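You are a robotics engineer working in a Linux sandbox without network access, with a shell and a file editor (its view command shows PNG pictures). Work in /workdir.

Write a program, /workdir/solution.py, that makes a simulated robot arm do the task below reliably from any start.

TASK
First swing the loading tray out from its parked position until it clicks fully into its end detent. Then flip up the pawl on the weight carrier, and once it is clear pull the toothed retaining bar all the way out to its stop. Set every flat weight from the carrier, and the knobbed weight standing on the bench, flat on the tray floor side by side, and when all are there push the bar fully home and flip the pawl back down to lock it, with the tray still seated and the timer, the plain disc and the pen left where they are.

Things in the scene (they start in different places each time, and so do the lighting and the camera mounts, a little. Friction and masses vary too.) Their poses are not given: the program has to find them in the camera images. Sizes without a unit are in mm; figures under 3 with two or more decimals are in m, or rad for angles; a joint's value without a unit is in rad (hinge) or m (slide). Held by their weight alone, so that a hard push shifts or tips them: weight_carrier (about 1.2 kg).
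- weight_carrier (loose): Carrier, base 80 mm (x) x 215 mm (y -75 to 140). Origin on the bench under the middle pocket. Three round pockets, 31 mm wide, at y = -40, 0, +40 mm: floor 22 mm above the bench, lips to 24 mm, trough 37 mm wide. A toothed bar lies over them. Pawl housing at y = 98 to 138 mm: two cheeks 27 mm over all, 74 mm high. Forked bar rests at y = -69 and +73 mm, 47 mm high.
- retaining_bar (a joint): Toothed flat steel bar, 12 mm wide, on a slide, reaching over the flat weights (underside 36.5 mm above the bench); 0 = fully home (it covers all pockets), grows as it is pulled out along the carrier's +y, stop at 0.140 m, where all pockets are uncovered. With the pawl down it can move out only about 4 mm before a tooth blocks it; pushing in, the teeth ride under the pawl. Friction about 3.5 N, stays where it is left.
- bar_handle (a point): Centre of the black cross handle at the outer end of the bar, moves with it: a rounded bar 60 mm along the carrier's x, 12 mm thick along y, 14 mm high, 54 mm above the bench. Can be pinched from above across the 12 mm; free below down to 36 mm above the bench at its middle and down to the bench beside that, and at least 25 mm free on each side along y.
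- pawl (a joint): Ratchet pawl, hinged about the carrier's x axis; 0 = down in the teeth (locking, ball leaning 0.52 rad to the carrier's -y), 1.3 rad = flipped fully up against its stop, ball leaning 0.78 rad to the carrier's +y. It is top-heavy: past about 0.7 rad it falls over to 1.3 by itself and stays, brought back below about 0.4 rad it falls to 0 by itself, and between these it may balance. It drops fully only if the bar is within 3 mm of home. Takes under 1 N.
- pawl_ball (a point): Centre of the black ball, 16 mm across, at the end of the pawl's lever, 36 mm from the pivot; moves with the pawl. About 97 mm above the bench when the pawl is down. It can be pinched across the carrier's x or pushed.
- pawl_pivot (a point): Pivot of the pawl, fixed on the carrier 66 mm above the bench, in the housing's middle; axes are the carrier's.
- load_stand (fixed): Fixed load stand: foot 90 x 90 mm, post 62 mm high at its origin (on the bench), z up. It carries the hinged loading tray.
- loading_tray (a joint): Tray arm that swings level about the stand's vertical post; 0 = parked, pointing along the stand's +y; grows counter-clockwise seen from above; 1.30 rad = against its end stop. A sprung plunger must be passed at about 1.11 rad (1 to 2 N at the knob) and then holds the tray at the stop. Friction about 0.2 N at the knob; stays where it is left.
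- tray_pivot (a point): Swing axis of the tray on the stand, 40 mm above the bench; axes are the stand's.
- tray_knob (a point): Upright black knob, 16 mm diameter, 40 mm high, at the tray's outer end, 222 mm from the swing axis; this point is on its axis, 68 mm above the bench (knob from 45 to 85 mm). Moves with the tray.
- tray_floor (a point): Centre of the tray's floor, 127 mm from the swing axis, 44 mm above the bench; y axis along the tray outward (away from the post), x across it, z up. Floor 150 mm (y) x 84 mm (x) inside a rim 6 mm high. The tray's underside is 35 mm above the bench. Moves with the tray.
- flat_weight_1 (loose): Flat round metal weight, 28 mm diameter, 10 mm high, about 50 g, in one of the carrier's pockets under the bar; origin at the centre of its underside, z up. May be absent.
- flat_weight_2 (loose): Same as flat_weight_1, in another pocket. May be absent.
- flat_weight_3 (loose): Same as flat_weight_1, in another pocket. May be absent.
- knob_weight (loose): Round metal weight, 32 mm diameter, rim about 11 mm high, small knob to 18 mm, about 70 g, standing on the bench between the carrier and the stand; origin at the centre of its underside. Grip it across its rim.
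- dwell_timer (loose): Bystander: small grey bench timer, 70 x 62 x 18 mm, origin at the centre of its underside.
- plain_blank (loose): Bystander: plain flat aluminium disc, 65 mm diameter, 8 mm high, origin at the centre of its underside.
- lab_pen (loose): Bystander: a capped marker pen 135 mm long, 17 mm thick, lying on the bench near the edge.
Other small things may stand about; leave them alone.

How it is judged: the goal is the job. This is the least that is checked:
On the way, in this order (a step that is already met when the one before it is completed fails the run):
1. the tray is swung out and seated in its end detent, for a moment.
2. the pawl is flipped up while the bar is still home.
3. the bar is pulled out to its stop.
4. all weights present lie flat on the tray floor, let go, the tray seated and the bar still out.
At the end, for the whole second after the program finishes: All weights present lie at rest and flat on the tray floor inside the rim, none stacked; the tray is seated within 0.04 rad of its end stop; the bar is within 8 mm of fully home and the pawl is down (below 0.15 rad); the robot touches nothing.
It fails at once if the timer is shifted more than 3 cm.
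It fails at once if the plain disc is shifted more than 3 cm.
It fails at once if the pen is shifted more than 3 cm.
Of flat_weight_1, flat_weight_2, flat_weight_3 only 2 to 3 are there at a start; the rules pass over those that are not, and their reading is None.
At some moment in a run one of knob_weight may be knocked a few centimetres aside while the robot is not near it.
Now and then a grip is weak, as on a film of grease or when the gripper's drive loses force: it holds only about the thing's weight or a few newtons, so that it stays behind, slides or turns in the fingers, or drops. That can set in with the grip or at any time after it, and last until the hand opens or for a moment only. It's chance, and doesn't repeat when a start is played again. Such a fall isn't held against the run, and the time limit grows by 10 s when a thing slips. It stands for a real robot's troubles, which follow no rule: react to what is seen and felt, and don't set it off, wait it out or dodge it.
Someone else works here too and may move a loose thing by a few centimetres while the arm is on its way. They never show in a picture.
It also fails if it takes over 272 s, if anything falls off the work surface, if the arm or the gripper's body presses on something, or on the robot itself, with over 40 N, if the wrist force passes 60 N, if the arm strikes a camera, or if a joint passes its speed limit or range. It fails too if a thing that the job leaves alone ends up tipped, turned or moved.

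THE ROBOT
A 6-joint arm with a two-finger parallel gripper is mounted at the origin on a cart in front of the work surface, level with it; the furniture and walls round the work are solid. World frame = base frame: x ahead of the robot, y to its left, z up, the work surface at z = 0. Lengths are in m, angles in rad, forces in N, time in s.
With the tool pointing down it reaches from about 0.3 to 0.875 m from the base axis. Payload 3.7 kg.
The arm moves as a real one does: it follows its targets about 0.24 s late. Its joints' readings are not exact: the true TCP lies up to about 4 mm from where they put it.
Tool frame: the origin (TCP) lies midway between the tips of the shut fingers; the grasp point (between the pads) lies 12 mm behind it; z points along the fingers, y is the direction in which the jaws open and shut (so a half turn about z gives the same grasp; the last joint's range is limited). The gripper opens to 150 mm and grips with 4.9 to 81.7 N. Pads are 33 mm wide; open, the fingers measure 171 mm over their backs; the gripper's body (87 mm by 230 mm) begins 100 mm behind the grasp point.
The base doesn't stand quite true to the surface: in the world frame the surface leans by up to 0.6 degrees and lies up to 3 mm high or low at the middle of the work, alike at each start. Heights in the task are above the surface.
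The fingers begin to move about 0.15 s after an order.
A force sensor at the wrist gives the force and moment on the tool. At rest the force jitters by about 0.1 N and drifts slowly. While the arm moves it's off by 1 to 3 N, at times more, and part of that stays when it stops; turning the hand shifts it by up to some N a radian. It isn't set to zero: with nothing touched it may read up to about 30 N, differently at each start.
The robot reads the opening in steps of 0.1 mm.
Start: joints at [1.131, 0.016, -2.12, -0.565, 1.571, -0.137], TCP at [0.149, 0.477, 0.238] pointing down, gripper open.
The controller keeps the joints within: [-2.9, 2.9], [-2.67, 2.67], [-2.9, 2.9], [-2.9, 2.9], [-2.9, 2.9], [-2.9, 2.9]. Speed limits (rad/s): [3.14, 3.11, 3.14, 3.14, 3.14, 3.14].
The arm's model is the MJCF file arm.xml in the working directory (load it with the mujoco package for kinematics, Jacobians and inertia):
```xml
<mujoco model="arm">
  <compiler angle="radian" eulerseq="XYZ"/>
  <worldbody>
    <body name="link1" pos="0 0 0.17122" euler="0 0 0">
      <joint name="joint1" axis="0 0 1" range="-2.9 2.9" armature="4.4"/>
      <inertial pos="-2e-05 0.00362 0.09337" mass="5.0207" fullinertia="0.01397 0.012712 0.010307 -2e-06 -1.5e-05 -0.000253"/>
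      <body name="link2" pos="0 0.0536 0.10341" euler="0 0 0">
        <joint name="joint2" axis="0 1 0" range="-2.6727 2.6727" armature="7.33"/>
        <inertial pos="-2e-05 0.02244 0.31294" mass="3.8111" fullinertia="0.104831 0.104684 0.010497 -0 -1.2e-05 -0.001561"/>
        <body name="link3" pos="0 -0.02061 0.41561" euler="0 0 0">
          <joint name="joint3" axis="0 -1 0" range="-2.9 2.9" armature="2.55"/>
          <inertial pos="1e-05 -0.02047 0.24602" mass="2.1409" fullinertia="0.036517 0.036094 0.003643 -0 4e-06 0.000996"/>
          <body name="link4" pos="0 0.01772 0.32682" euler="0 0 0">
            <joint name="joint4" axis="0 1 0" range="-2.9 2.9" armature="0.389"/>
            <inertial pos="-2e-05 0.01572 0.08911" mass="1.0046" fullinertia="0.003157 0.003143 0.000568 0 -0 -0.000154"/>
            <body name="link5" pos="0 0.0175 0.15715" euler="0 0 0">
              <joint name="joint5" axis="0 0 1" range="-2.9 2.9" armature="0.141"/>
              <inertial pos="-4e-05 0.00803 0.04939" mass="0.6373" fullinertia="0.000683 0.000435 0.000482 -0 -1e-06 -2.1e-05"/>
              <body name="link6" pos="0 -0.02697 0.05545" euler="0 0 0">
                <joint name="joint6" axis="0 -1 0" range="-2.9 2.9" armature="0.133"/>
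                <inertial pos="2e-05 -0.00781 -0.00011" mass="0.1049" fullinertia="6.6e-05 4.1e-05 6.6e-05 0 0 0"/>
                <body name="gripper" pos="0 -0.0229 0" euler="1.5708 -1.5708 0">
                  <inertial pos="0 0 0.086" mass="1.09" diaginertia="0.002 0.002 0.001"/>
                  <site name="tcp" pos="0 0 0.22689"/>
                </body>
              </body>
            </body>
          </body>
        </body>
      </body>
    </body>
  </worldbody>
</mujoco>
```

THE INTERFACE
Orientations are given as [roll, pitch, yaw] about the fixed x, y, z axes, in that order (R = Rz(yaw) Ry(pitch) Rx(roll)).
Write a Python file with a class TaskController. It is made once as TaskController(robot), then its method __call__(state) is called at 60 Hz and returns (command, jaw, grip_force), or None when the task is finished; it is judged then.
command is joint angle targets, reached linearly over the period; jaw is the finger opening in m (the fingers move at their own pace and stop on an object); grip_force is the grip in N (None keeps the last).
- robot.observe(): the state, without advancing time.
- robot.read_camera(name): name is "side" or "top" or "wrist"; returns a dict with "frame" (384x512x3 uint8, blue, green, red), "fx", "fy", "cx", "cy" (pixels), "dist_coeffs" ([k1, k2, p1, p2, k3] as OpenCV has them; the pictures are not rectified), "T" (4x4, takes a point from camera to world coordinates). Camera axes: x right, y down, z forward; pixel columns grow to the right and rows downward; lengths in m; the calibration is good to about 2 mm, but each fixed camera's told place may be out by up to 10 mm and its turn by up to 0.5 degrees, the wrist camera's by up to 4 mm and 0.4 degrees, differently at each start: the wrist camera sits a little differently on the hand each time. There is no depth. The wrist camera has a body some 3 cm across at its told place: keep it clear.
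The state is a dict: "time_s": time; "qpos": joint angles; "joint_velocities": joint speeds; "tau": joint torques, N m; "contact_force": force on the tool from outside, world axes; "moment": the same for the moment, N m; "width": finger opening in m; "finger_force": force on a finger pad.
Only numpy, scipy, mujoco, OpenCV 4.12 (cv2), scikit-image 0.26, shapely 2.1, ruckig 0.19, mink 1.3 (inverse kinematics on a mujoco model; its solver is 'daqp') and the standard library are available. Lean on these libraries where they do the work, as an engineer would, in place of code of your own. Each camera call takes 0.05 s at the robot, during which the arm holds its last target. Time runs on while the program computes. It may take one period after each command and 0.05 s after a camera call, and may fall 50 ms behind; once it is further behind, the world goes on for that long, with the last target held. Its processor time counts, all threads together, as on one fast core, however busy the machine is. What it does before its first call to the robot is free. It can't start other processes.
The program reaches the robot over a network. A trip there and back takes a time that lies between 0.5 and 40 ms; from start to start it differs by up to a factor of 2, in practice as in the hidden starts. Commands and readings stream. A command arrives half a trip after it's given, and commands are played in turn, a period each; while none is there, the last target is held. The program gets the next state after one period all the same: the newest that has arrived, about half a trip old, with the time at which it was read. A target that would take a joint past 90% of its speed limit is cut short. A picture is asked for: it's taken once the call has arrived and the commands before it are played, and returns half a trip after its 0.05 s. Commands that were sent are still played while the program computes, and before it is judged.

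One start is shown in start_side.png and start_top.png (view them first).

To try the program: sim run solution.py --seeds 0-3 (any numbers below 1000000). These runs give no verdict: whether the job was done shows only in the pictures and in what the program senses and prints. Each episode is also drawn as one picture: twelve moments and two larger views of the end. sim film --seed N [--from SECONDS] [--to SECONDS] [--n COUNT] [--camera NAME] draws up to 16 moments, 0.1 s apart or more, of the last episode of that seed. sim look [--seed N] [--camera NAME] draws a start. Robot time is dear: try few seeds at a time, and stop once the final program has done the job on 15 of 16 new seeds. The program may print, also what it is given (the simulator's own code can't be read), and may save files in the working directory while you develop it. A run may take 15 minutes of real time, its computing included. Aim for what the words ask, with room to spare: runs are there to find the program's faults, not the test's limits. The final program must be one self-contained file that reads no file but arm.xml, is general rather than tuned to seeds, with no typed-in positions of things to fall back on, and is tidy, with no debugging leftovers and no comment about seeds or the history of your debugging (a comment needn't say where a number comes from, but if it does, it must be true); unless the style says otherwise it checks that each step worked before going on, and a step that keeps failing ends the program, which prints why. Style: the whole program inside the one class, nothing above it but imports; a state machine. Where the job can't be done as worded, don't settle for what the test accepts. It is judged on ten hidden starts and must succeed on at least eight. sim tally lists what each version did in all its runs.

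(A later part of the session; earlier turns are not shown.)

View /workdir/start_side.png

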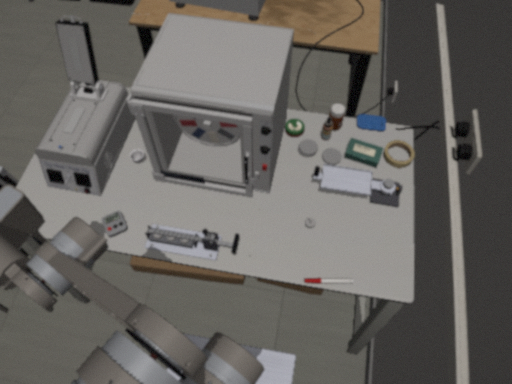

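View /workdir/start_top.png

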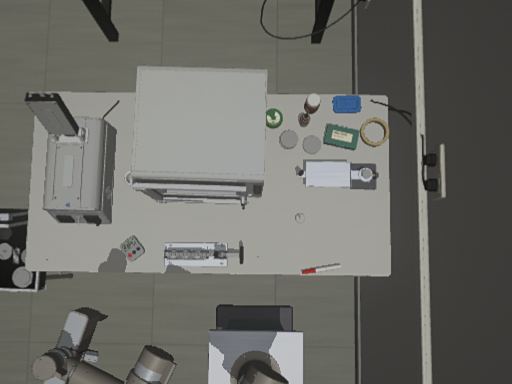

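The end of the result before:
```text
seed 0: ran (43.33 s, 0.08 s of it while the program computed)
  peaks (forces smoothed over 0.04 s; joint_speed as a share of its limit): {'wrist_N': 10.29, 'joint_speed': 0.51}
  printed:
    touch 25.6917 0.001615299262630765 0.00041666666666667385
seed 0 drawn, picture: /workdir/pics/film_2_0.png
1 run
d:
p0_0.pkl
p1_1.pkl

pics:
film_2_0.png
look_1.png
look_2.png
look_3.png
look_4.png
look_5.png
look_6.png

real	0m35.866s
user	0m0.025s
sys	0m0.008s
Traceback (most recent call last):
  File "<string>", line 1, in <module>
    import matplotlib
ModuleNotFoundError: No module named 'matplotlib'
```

```bash
cd /workdir; cat > a1.py <<'E'
import pickle,numpy as np,cv2
np.set_printoptions(precision=4,suppress=True,linewidth=170)
sh,log=pickle.load(open('d/p1_1.pkl','rb'))
S={c['tag']:c for c in sh}
def mont(tags,fn,k=2,n=2):
    ims=[cv2.resize(S[t]['frame'][:310],None,fx=k,fy=k,interpolation=cv2.INTER_CUBIC) for t in tags]
    cv2.imwrite(fn,np.vstack([np.hstack(ims[i:i+n]) for i in range(0,len(ims),n)]))
mont(['c0','c1','c2','c3'],'m.png');mont(['k0','k1','t0','t1','t2','touch'],'w.png');mont(['j0.1','j0.05','j0.03','j0'],'s.png')
for c in sh[2:]: print(c['tag'],(np.linalg.inv(c['tool'])@c['T'])[:3,2:].T.ravel(),c['tool'][:3,3],c['st']['contact_force'],c['st']['width'],c['st']['finger_force'])
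for st,p,T,j in log[::3]:
    if 25<st['time_s']<27: print(round(st['time_s'],2),p[:3]*1000,T[:3,3]*1000,st['contact_force'])
for st,p,T,j in log[::6]:
    if 2<st['time_s']<5.5: print(round(st['time_s'],2),p[:3]*1000,T[:3,3]*1000,st['contact_force'])
print([(round(st['time_s'],2),j,st['width']) for st,p,T,j in log[::4] if 15<st['time_s']<17.5])
E
python3 a1.py
```

View /workdir/m.png

View /workdir/w.png

View /workdir/s.png

View /workdir/pics/film_2_0.png

```text
start [-0.2027  0.0005  0.9792  0.066  -0.0205 -0.2062] [0.149  0.4771 0.2384] [ 2.5913  5.1049 -8.5495] 0.149952 0.0
c0 [-0.2026  0.0005  0.9793  0.0659 -0.0206 -0.2062] [0.3699 0.2001 0.22  ] [ 3.4764  4.3129 -8.5037] 0.149952 0.0
c1 [-0.2025  0.0005  0.9793  0.066  -0.0205 -0.2064] [0.3703 0.2001 0.1307] [ 3.3314  4.0205 -8.412 ] 0.149952 0.0
c2 [-0.2026  0.0005  0.9793  0.066  -0.0205 -0.2062] [0.42 0.13 0.13] [ 2.1638  5.2183 -8.4965] 0.149952 0.0
c3 [-0.2027  0.0005  0.9793  0.066  -0.0205 -0.2062] [0.42 0.26 0.13] [ 2.5546  2.802  -8.6714] 0.149952 0.0
j0.15 [-0.2026  0.0005  0.9793  0.066  -0.0205 -0.2062] [ 0.42 -0.1   0.13] [ 2.5689  2.98   -8.5252] 0.149952 0.0
j0.1 [-0.2026  0.0005  0.9793  0.066  -0.0205 -0.2062] [ 0.42 -0.1   0.13] [ 2.538   3.0699 -8.5945] 0.100056 0.0
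j0.05 [-0.2027  0.0005  0.9793  0.066  -0.0205 -0.2062] [ 0.42 -0.1   0.13] [ 2.5035  2.9943 -8.5336] 0.050028 0.0
j0.03 [-0.2026  0.0005  0.9793  0.066  -0.0205 -0.2062] [ 0.42 -0.1   0.13] [ 2.5342  3.0723 -8.4493] 0.029964 0.0
j0 [-0.2026  0.0005  0.9793  0.066  -0.0205 -0.2062] [ 0.42 -0.1   0.13] [ 2.5254  3.1    -8.5145] 0.00039600000000000003 0.0
touch [-0.2026  0.0005  0.9793  0.066  -0.0205 -0.2062] [ 0.42   -0.1     0.0016] [-0.7975  4.6013  0.6398] 0.00039600000000000003 4.465966153147747
k0 [-0.2026  0.0005  0.9793  0.0659 -0.0205 -0.2062] [ 0.5  -0.16  0.13] [ 3.48    4.2507 -8.3757] 0.149952 0.0
k1 [-0.2025  0.0006  0.9793  0.066  -0.0205 -0.2064] [ 0.5201 -0.1602  0.0608] [ 3.5411  4.2882 -8.34  ] 0.149952 0.0
t0 [-0.2026  0.0005  0.9793  0.0659 -0.0206 -0.2062] [ 0.5998 -0.2397  0.1401] [ 3.5378  4.4143 -8.3299] 0.149952 0.0
t1 [-0.2026  0.0005  0.9793  0.066  -0.0205 -0.2062] [ 0.64   -0.1601  0.14  ] [ 2.5574  2.8738 -8.3356] 0.149952 0.0
t2 [-0.2026  0.0005  0.9793  0.066  -0.0205 -0.2062] [ 0.64 -0.28  0.14] [ 2.3407  5.3008 -8.5388] 0.149952 0.0
25.02 [ 420.     -100.        3.6667] [ 420.0024 -100.0039    4.9151] [ 2.5948  2.9274 -8.5263]
25.07 [ 420.     -100.        3.4167] [ 420.0025 -100.0025    4.6645] [ 2.6399  2.9306 -8.3846]
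25.12 [ 420.     -100.        3.1667] [ 420.0037 -100.0035    4.4144] [ 2.4331  2.9009 -8.4161]
25.18 [ 420.     -100.        2.9167] [ 420.0016 -100.0011    4.1643] [ 2.444   2.8638 -8.3427]
25.23 [ 420.     -100.        2.6667] [ 420.0033 -100.0031    3.9157] [ 2.6925  2.7905 -8.3786]
25.27 [ 420.     -100.        2.4167] [ 420.0024 -100.0023    3.6646] [ 2.4971  2.8771 -8.2584]
25.32 [ 420.     -100.        2.1667] [ 420.0029 -100.0018    3.4151] [ 2.3717  2.9955 -8.329 ]
25.38 [ 420.     -100.        1.9167] [ 420.0034 -100.0031    3.1647] [ 2.4191  2.9886 -8.3281]
25.43 [ 420.     -100.        1.6667] [ 420.0028 -100.0038    2.9154] [ 2.4891  2.9943 -8.5932]
25.48 [ 420.     -100.        1.4167] [ 420.0038 -100.0027    2.6651] [ 2.6583  3.0657 -8.4975]
25.52 [ 420.     -100.        1.1667] [ 420.0025 -100.0026    2.4141] [ 2.66    2.8666 -8.5051]
25.57 [ 420.     -100.        0.9167] [ 420.0019 -100.0015    2.1645] [ 2.628   2.8999 -8.3838]
25.62 [ 420.     -100.        0.6667] [ 420.0018 -100.002     1.914 ] [ 2.4705  2.8257 -8.3295]
25.68 [ 420.     -100.        0.4167] [ 420.004  -100.0071    1.6682] [ 2.2878  3.0819 -7.6805]
25.73 [ 420.     -100.        1.6153] [ 420.0476 -100.0254    1.5582] [-2.3448  5.1366  1.7703]
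25.77 [ 420.     -100.        1.6153] [ 420.0394 -100.0219    1.5621] [-1.4161  4.9418  1.8196]
25.82 [ 420.     -100.        1.6153] [ 420.0331 -100.0192    1.5697] [-0.8352  4.5371  0.5958]
25.88 [ 420.     -100.        1.6153] [ 420.0362 -100.0212    1.572 ] [-0.7956  4.6405  0.7438]
25.93 [ 420.     -100.        1.6153] [ 420.0347 -100.0202    1.5702] [-0.7616  4.5123  0.7287]
25.98 [ 420.     -100.        1.6153] [ 420.0349 -100.0185    1.5709] [-0.8779  4.5549  0.6885]
26.02 [ 420.     -100.        1.6153] [ 420.036  -100.0196    1.5713] [-0.8576  4.5967  0.6549]
26.07 [ 420.     -100.        1.6153] [ 420.0375 -100.0198    1.5719] [-0.7383  4.5292  0.632 ]
26.12 [ 420.     -100.        1.6153] [ 420.0352 -100.0183    1.5709] [-0.7696  4.5518  0.6242]
26.18 [ 420.     -100.        1.6153] [ 420.0348 -100.0188    1.5701] [-0.7731  4.5726  0.5988]
26.23 [ 420.     -100.        1.6153] [ 420.0341 -100.0196    1.5699] [-0.7652  4.5996  0.6941]
26.27 [ 420.     -100.        1.6153] [ 420.0372 -100.02      1.5711] [-0.8298  4.4752  0.6485]
26.32 [ 420.     -100.        1.6153] [ 420.0349 -100.0201    1.5704] [-0.8349  4.5347  0.6509]
26.38 [ 420.     -100.        1.6153] [ 420.0359 -100.0186    1.5704] [-0.7091  4.5768  0.6701]
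26.43 [ 420.     -100.        1.6153] [ 420.0363 -100.0213    1.5713] [-0.7831  4.5123  0.5703]
26.48 [ 420.     -100.        1.6153] [ 420.0353 -100.0194    1.5703] [-0.8343  4.5071  0.6473]
26.52 [ 420.     -100.        1.6153] [ 420.0351 -100.0197    1.57  ] [-0.7947  4.6076  0.681 ]
26.57 [ 420.     -100.        1.6153] [ 420.0343 -100.0197    1.5708] [-0.7356  4.5458  0.6381]
26.62 [ 420.     -100.        1.6153] [ 420.0363 -100.0196    1.5713] [-0.6868  4.4371  0.6913]
26.68 [ 420.     -100.        1.6153] [ 420.0357 -100.021     1.5717] [-0.7612  4.5583  0.637 ]
26.77 [ 420.    -100.       1.788] [ 420.0362 -100.0205    1.5716] [-0.8     4.6028  0.6093]
26.82 [ 420.     -100.        2.8862] [ 420.0352 -100.0206    1.571 ] [-0.8105  4.5126  0.6478]
26.88 [ 420.     -100.        5.5477] [ 420.0357 -100.0203    1.5839] [-0.712   4.4762 -0.6667]
26.93 [ 420.     -100.       10.1302] [419.9706 -99.9903   1.6615] [ 3.6829  2.6826 -6.742 ]
26.98 [ 420.     -100.       16.7489] [419.4251 -99.7666   1.82  ] [ 2.3535  2.744  -8.5198]
2.06 [340.4539 237.0444 222.4426] [310.7206 276.0771 225.246 ] [ 3.7583  4.5568 -8.2984]
2.16 [349.6122 225.5619 221.6855] [323.2658 260.04   224.2573] [ 2.754   4.516  -9.1135]
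2.26 [356.9848 216.3182 221.076 ] [334.5419 245.706  223.9468] [ 4.1069  4.7582 -7.55  ]
2.36 [362.5518 209.3385 220.6158] [344.2368 233.2485 223.3392] [ 3.206   4.4166 -8.7786]
2.46 [366.3897 204.5266 220.2985] [352.0139 222.7644 222.3802] [ 3.3743  4.2068 -8.8637]
2.56 [368.6836 201.6505 220.1088] [357.8564 214.5564 221.1196] [ 3.4458  4.0408 -8.2407]
2.66 [369.7393 200.3268 220.0216] [362.564  208.7852 220.5063] [ 3.775   4.1098 -8.6306]
2.76 [369.9957 200.0054 220.0004] [365.8755 204.96   220.271 ] [ 4.0304  4.7382 -9.0849]
2.86 [370. 200. 220.] [367.8094 202.6413 220.1102] [ 3.5202  3.9042 -8.4596]
2.96 [370. 200. 220.] [368.8308 201.4091 220.0412] [ 3.4607  4.2765 -8.3848]
3.06 [370. 200. 220.] [369.3598 200.79   220.0302] [ 3.5601  4.271  -8.422 ]
3.16 [370. 200. 220.] [369.6381 200.461  220.0262] [ 3.4387  4.2447 -8.7728]
3.26 [370. 200. 220.] [369.7911 200.2737 220.0191] [ 3.6037  4.3098 -8.566 ]
3.36 [370. 200. 220.] [369.8806 200.1606 220.0133] [ 3.4814  4.1872 -8.6304]
3.51 [370.     200.     219.2296] [369.9508 200.067  220.005 ] [ 3.51    4.3001 -8.6543]
3.61 [370.     200.     210.6836] [370.2049 200.1195 220.0762] [ 3.2056  4.3351 -9.0036]
3.71 [370.     200.     191.4304] [371.384  200.5128 218.9626] [ 3.4302  3.8363 -7.6503]
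3.81 [370.     200.     166.6186] [371.9119 200.693  211.2037] [ 3.8219  3.9482 -7.8094]
3.91 [370.     200.     144.6772] [372.412  200.8661 196.0809] [ 4.1934  4.2283 -8.2197]
4.01 [370.     200.     132.3951] [372.3791 200.8532 175.9657] [ 3.4288  4.9804 -8.5163]
4.11 [370. 200. 130.] [371.37   200.5031 156.2662] [ 4.1038  3.8855 -8.7271]
4.21 [370. 200. 130.] [370.152  200.0833 142.3637] [ 4.0574  3.9242 -8.8909]
4.31 [370. 200. 130.] [369.822  199.9678 135.3695] [ 3.5557  4.2208 -9.1914]
4.41 [370. 200. 130.] [370.1271 200.0747 132.7034] [ 3.2094  4.4512 -8.6383]
4.51 [370. 200. 130.] [370.4503 200.1848 131.839 ] [ 3.5767  4.1423 -8.6081]
4.61 [370. 200. 130.] [370.4751 200.1959 131.3192] [ 3.505   4.2204 -8.4113]
4.71 [370. 200. 130.] [370.3673 200.1582 130.8891] [ 3.3827  4.0447 -8.3983]
4.86 [370.0624 199.9127 130.    ] [370.2297 200.046  130.4404] [ 3.4822  4.0743 -8.5084]
4.96 [370.4599 199.3562 130.    ] [370.1729 199.9924 130.2641] [ 3.4304  4.1936 -8.4293]
5.06 [371.4264 198.0031 130.    ] [370.2312 199.8173 130.1539] [ 3.4258  4.047  -8.6353]
5.16 [373.0967 195.6646 130.    ] [370.5052 199.2321 130.0298] [ 2.891   3.936  -9.0911]
5.26 [375.5196 192.2726 130.    ] [371.1091 197.9611 129.8318] [ 3.5296  3.9318 -8.3047]
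5.36 [378.6702 187.8617 130.    ] [372.1494 195.8294 129.5467] [ 3.2422  4.623  -8.3539]
5.46 [382.4633 182.5514 130.    ] [374.1766 192.8902 129.4983] [ 2.7703  4.347  -8.2107]
[(15.03, 0.15, 0.149952), (15.1, 0.15, 0.149952), (15.17, 0.15, 0.149952), (15.23, 0.15, 0.149952), (15.3, 0.15, 0.149952), (15.37, 0.15, 0.149952), (15.43, 0.15, 0.149952), (15.5, 0.15, 0.149952), (15.57, 0.15, 0.149952), (15.63, 0.15, 0.149952), (15.7, 0.15, 0.149952), (15.77, 0.15, 0.149952), (15.83, 0.15, 0.149952), (15.9, 0.15, 0.149952), (15.97, 0.15, 0.149952), (16.03, 0.15, 0.149952), (16.1, 0.15, 0.149952), (16.17, 0.15, 0.149952), (16.23, 0.15, 0.149952), (16.3, 0.15, 0.149952), (16.37, 0.15, 0.149952), (16.43, 0.1, 0.149952), (16.55, 0.1, 0.149952), (16.62, 0.1, 0.149952), (16.68, 0.1, 0.146124), (16.75, 0.1, 0.136356), (16.82, 0.1, 0.125136), (16.88, 0.1, 0.113388), (16.95, 0.1, 0.10375200000000001), (17.02, 0.1, 0.10098000000000001), (17.08, 0.1, 0.10018800000000001), (17.15, 0.1, 0.100056), (17.22, 0.1, 0.100056), (17.28, 0.1, 0.100056), (17.35, 0.1, 0.100056), (17.42, 0.1, 0.100056), (17.48, 0.1, 0.100056)]
```

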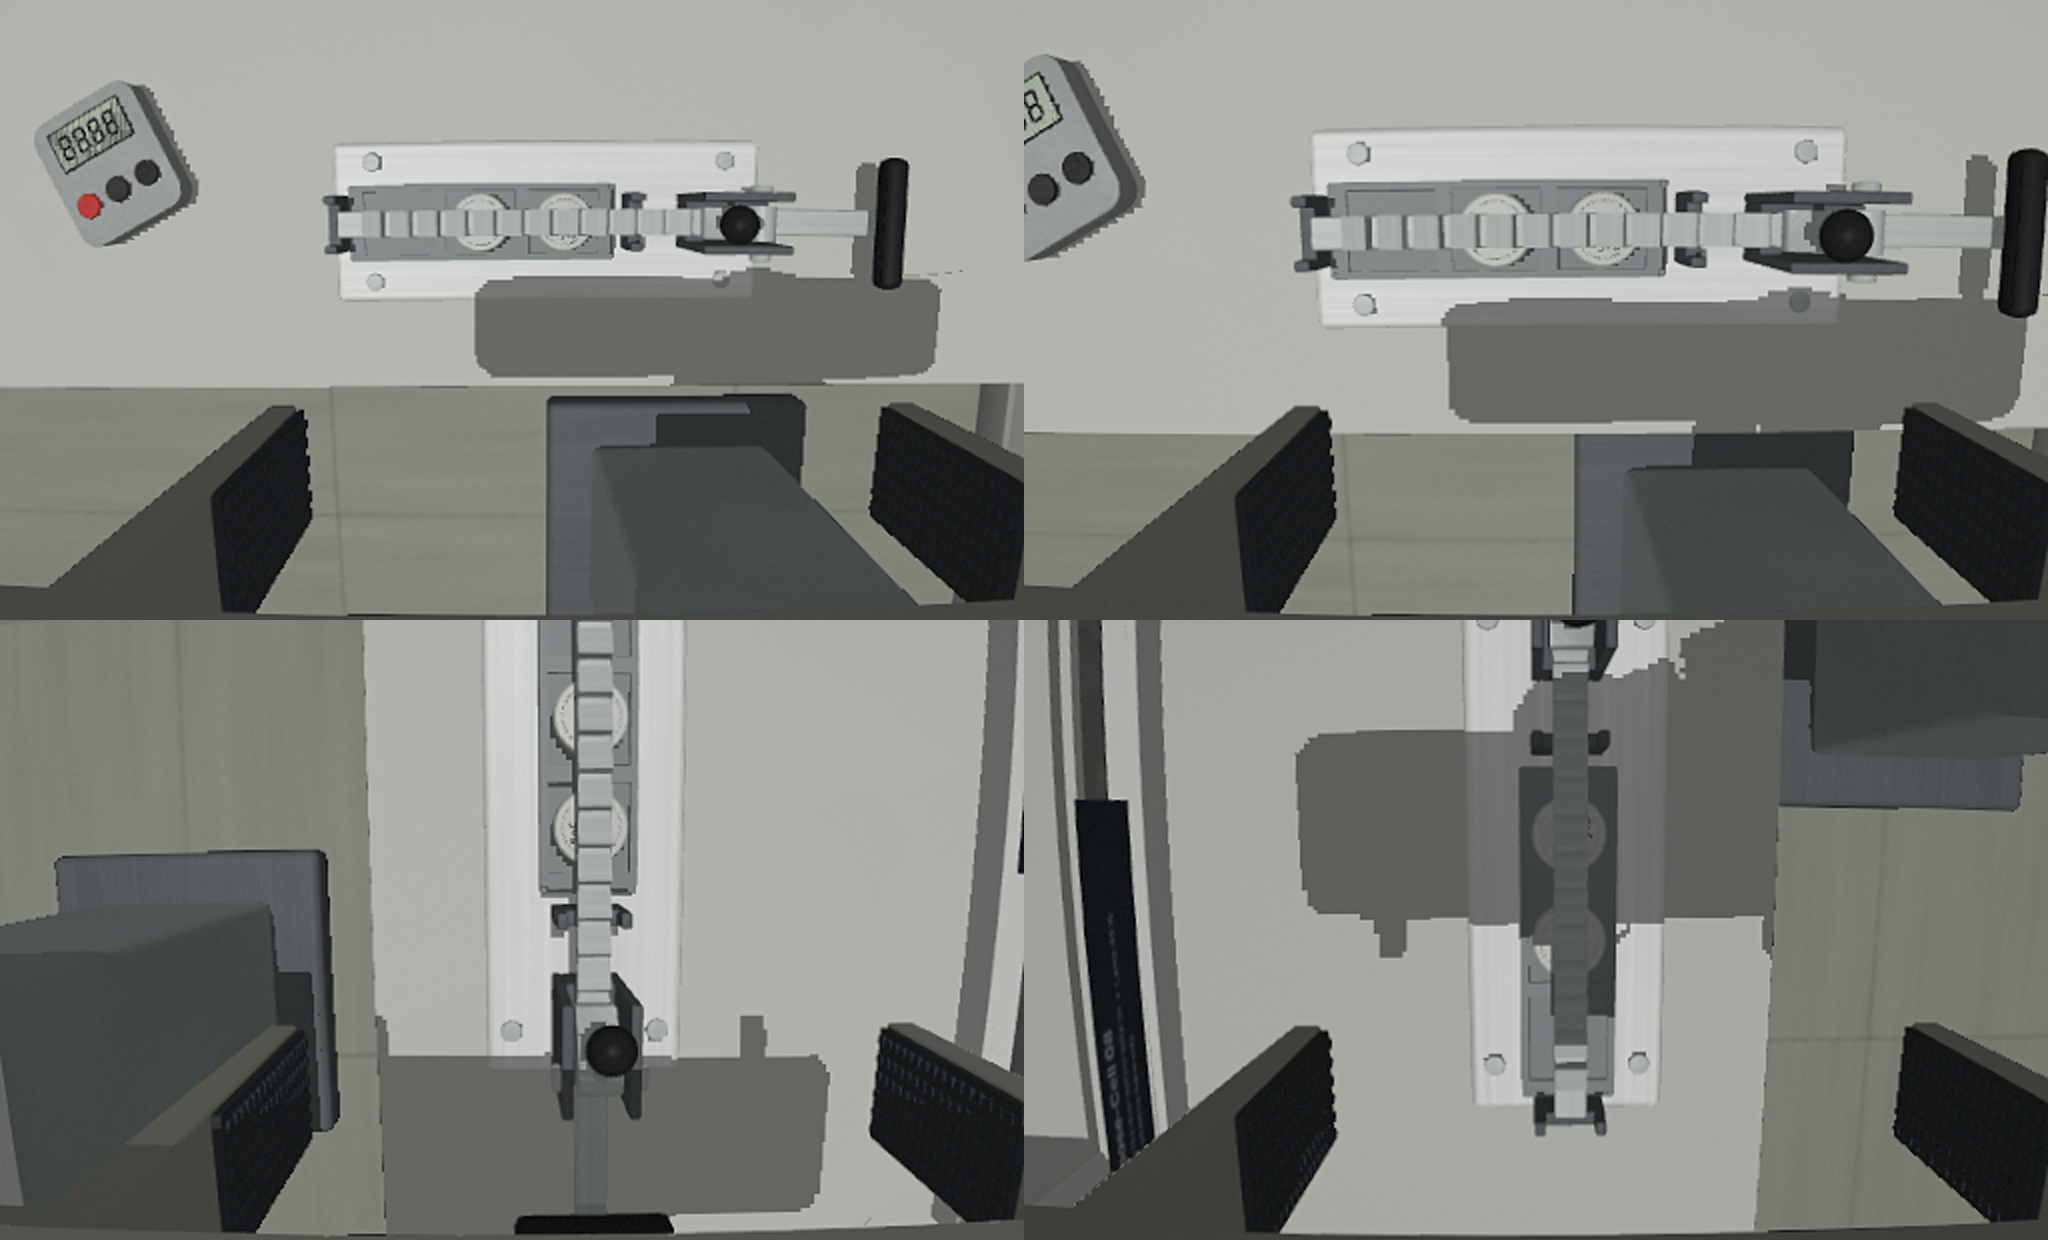

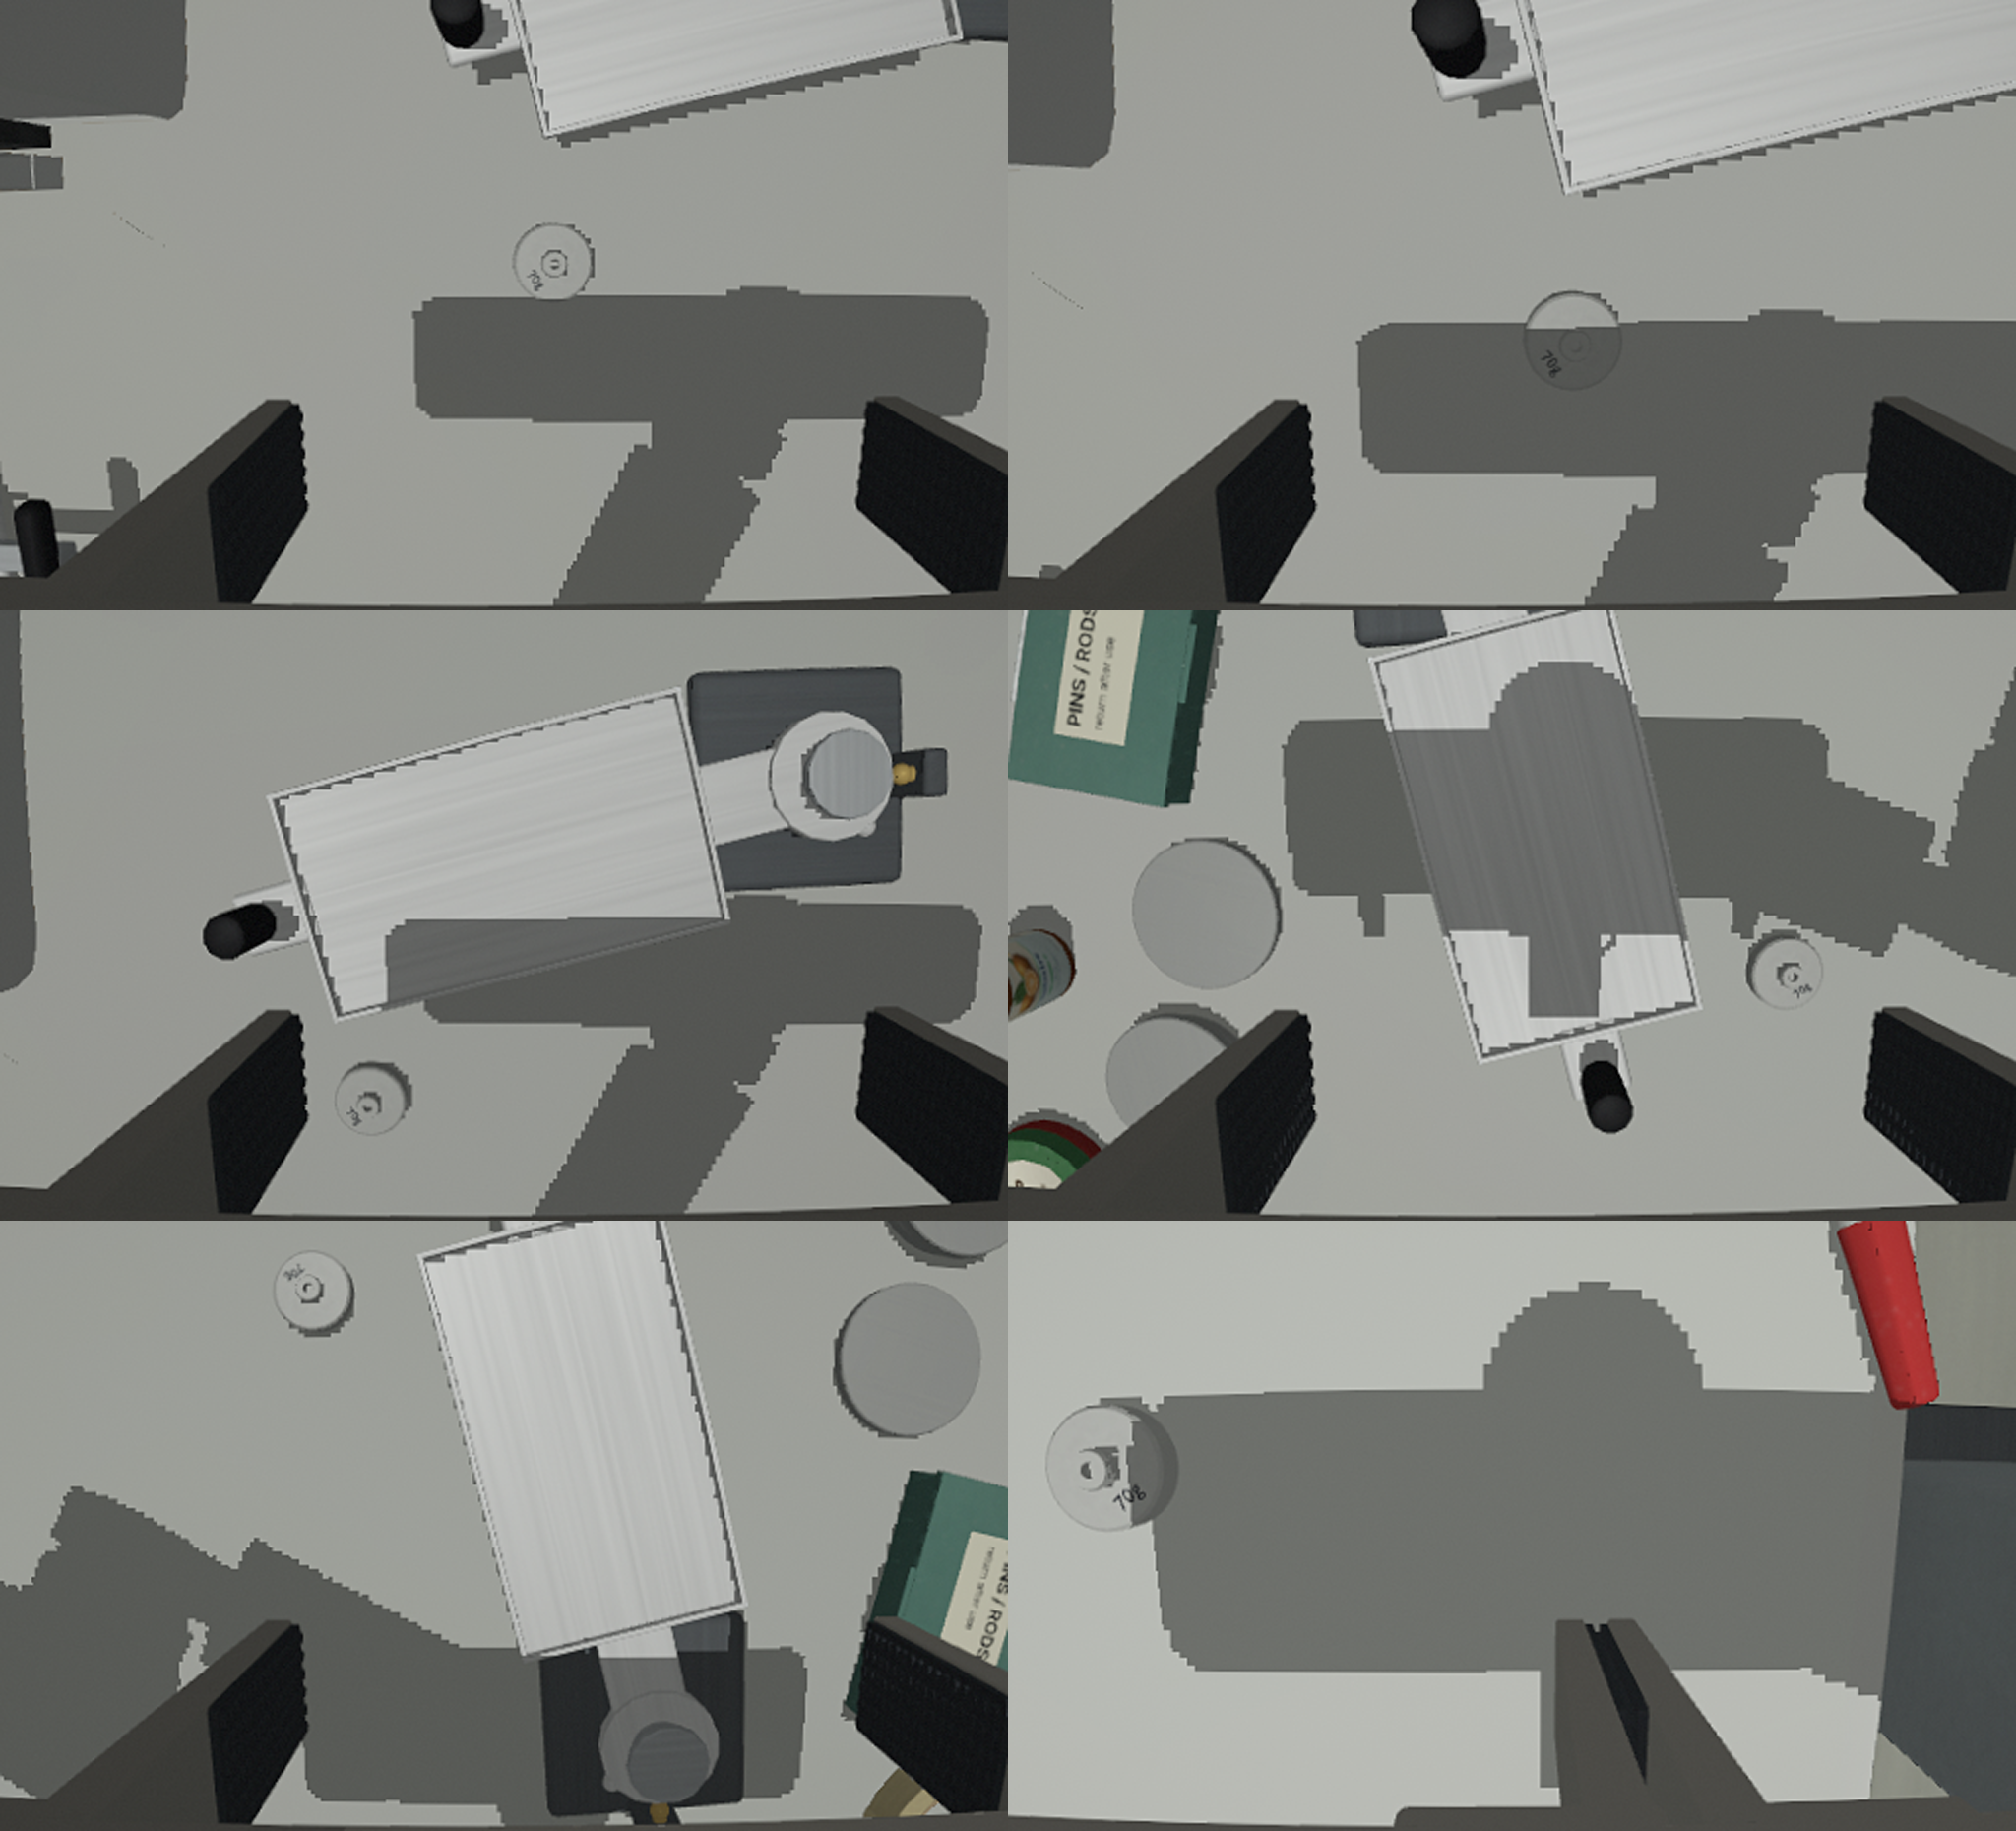

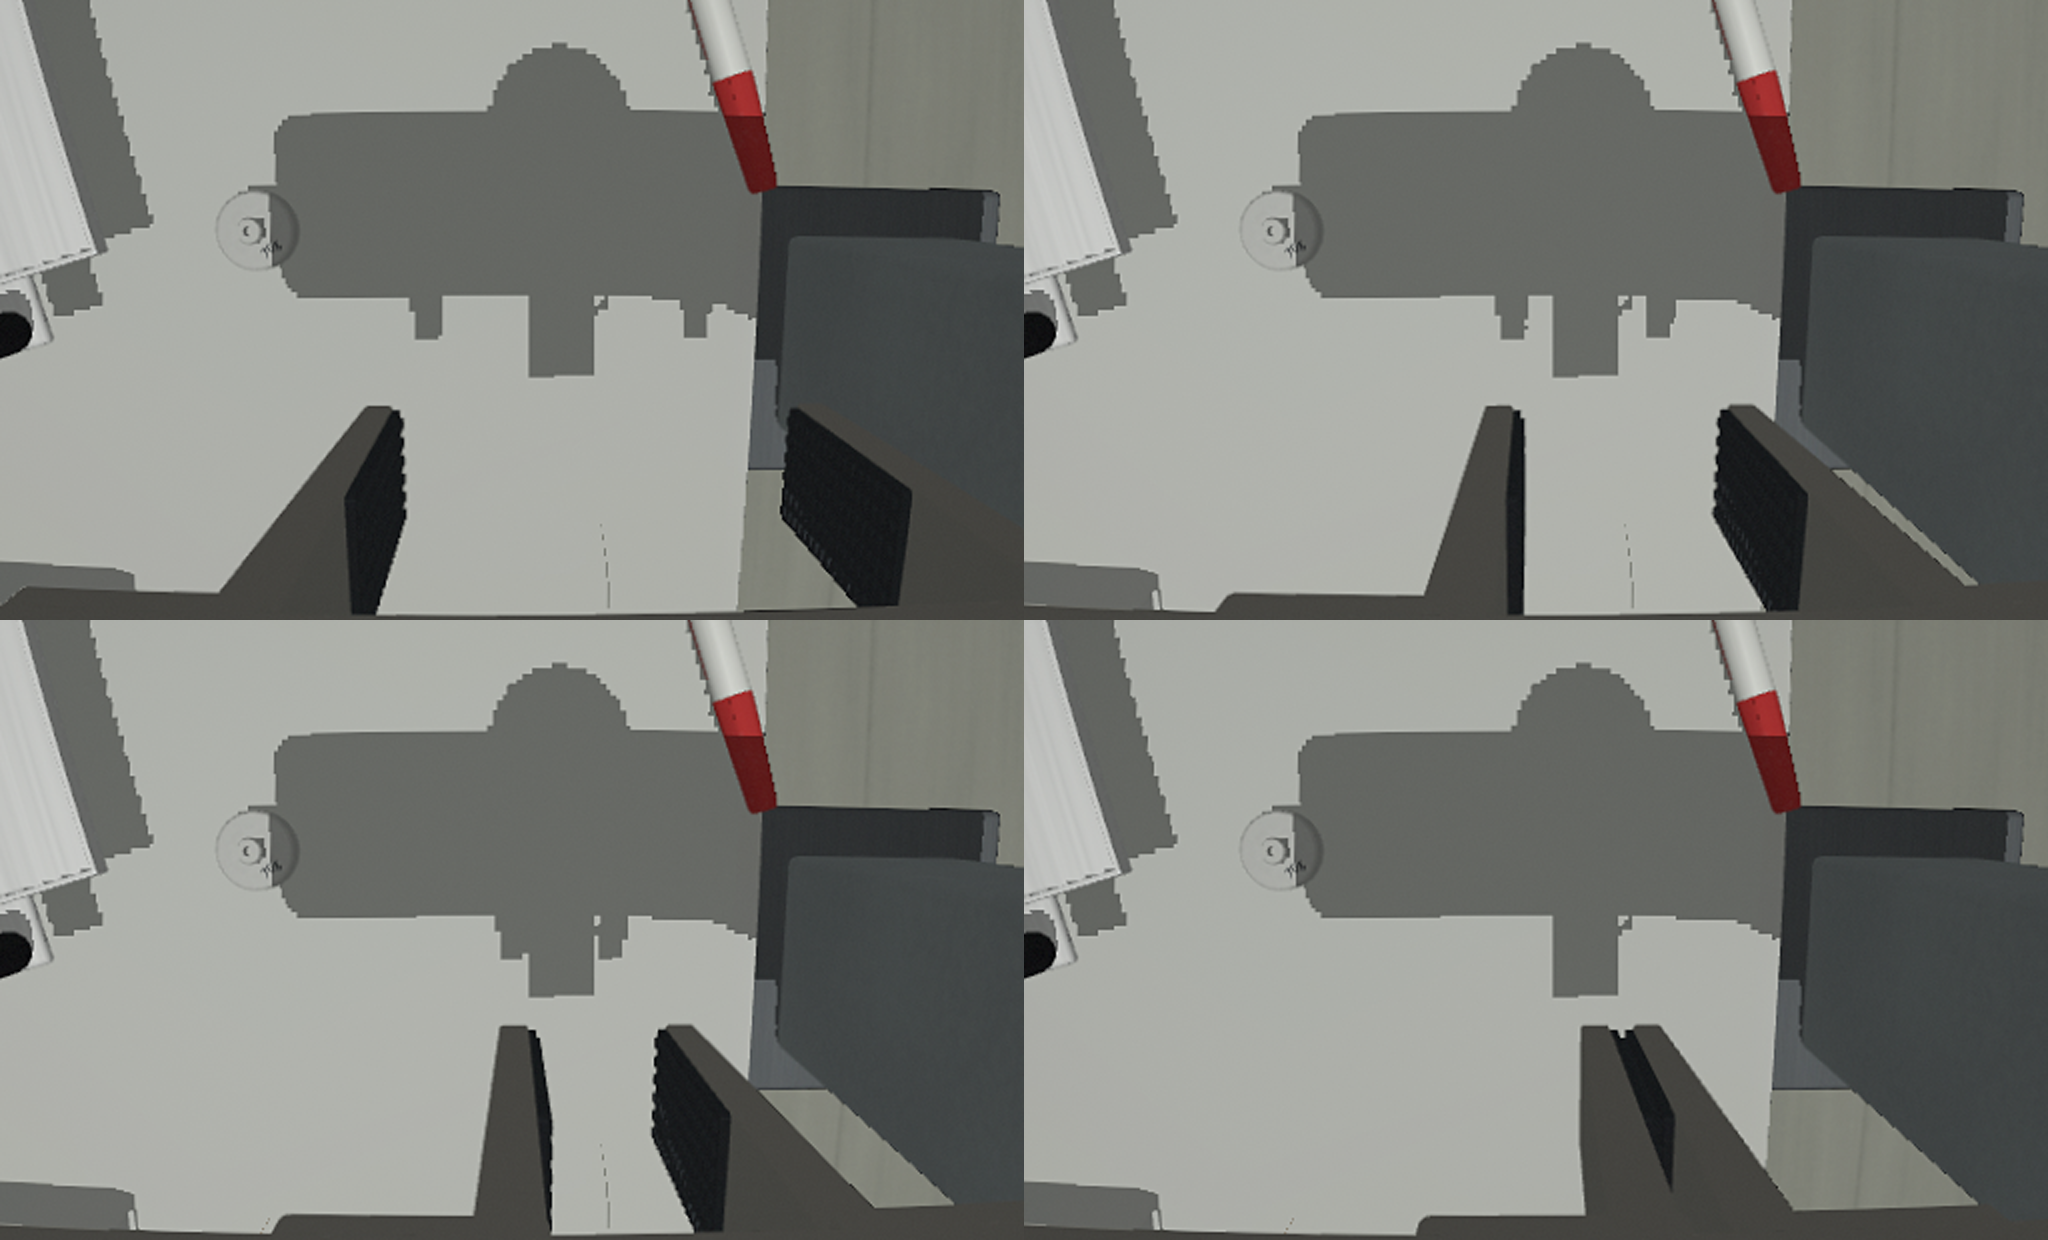

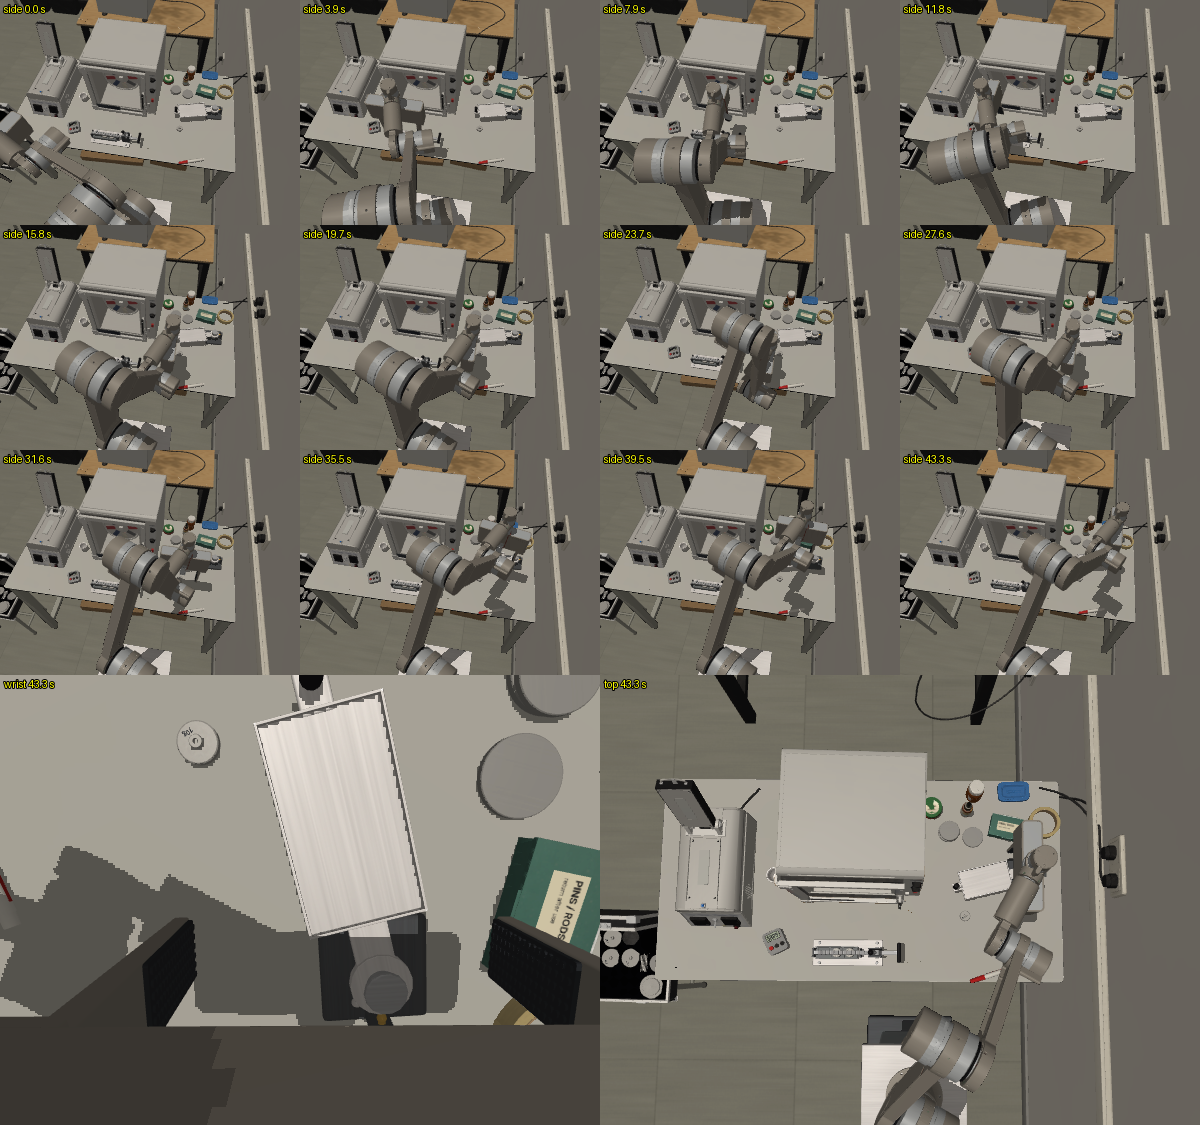

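```bash
cd /workdir; cat > a2.py <<'E'
import pickle,numpy as np,cv2
np.set_printoptions(precision=1,suppress=True,linewidth=170)
sh,log=pickle.load(open('d/p1_1.pkl','rb'))
S={c['tag']:c for c in sh}
def tri(name,k=2,**o):
    A=np.zeros((3,3));b=np.zeros(3);L=[]
    for t,uv in o.items():
        c=S[t];K=np.array([[c['fx'],0,c['cx']],[0,c['fy'],c['cy']],[0,0,1]])
        u=cv2.undistortPoints((np.array([[uv]],float)+.5)/k-.5,K,c['dist_coeffs'])[0,0]
        d=c['T'][:3,:3]@np.r_[u,1];d/=np.linalg.norm(d);M=np.eye(3)-np.outer(d,d);A+=M;b+=M@c['T'][:3,3];L.append((M,c['T'][:3,3]))
    p=np.linalg.solve(A,b);print(name,p*1000,np.array([np.linalg.norm(M@(p-o))*1000 for M,o in L]))
tri('base-+',c0=(335,145),c1=(288,131),c3=(452,485))
tri('base--',c0=(340,299),c1=(298,326),c3=(636,485))
tri('base++',c0=(756,142),c1=(820,128),c2=(677,448))
tri('tr-+',c0=(348,185),c1=(305,183),c3=(499,475))
tri('tr++',c0=(614,184),c1=(642,180),c2=(636,270),c3=(496,148))
tri('tr+-',c0=(613,258),c1=(641,274),c2=(540,270),c3=(593,148))
tri('ball',c0=(740,225),c1=(822,236),c2=(611,431))
tri('handle',c0=(891,223),c1=(1000,233))
tri('post',1.969,t0=(850,163),t2=(668,544))
tri('foot',1.969,t0=(901,57),t2=(744,584))
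tri('foot',1.969,t0=(901,272),t2=(549,596))
tri('rim',1.969,t0=(680,78),t1=(602,-2),t2=(746,386))
tri('rim',1.969,t0=(729,308),t1=(360,48),t2=(523,440),k0=(963,40))
tri('rim',1.969,t0=(336,411),t1=(694,398),t2=(418,34),k0=(544,138))
tri('rim',1.969,t0=(267,186),t1=(472,453))
tri('knobtop',1.969,t0=(225,326),t1=(602,502))
tri('kw',1.969,t0=(369,494),t1=(785,365),t2=(309,67),k0=(554,263))
def crop(t,x,y,w,h,k): return cv2.resize(S[t]['frame'][y:y+h,x:x+w],None,fx=k,fy=k,interpolation=cv2.INTER_CUBIC)
g=lambda im:(255*(im/255.)**.7).astype('u1')
cv2.imwrite('m.png',g(np.vstack([np.hstack([crop('side',210,100,100,100,8),crop('top',200,150,100,100,8)]),np.hstack([crop('c1',312,60,200,120,4),crop('c0',280,60,200,120,4)])])))
E
python3 a2.py
```

View /workdir/m.png

```text
base-+ [464.  305.8  22.3] [0.4 0.7 0.6]
base-- [389.3 305.7  21.6] [0.7 1.1 0.9]
base++ [467.   98.9  13.7] [0.7 1.3 2. ]
tr-+ [444.6 297.6  33.1] [0.6 1.2 0.9]
tr++ [445.2 173.2  35.8] [0.7 0.6 1.5 1.9]
tr+- [410.3 172.6  32. ] [0.7 0.1 1.3 2. ]
ball [428.1 131.3 105.4] [0.2 0.8 1. ]
handle [428.7  46.3  55.5] [0.1 0.1]
post [ 679.2 -335.9   75.5] [0.4 0.4]
foot [ 722.7 -373.8   33. ] [1. 1.]
foot [ 638.9 -379.8   31. ] [0.5 0.5]
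rim [ 658.4 -238.5  264.2] [19.3 10.  13.4]
rim [ 641.6 -267.4  143.4] [ 9.3 53.5 18.9 36.8]
rim [ 587.6 -154.    49.3] [1.6 2.  2.2 0.8]
rim [ 669.7 -153.8  122.6] [0.1 0.1]
knobtop [ 635.1 -149.6  150.5] [0. 0.]
kw [ 541.3 -159.9   17. ] [1.1 1.6 1.7 0.6]
```

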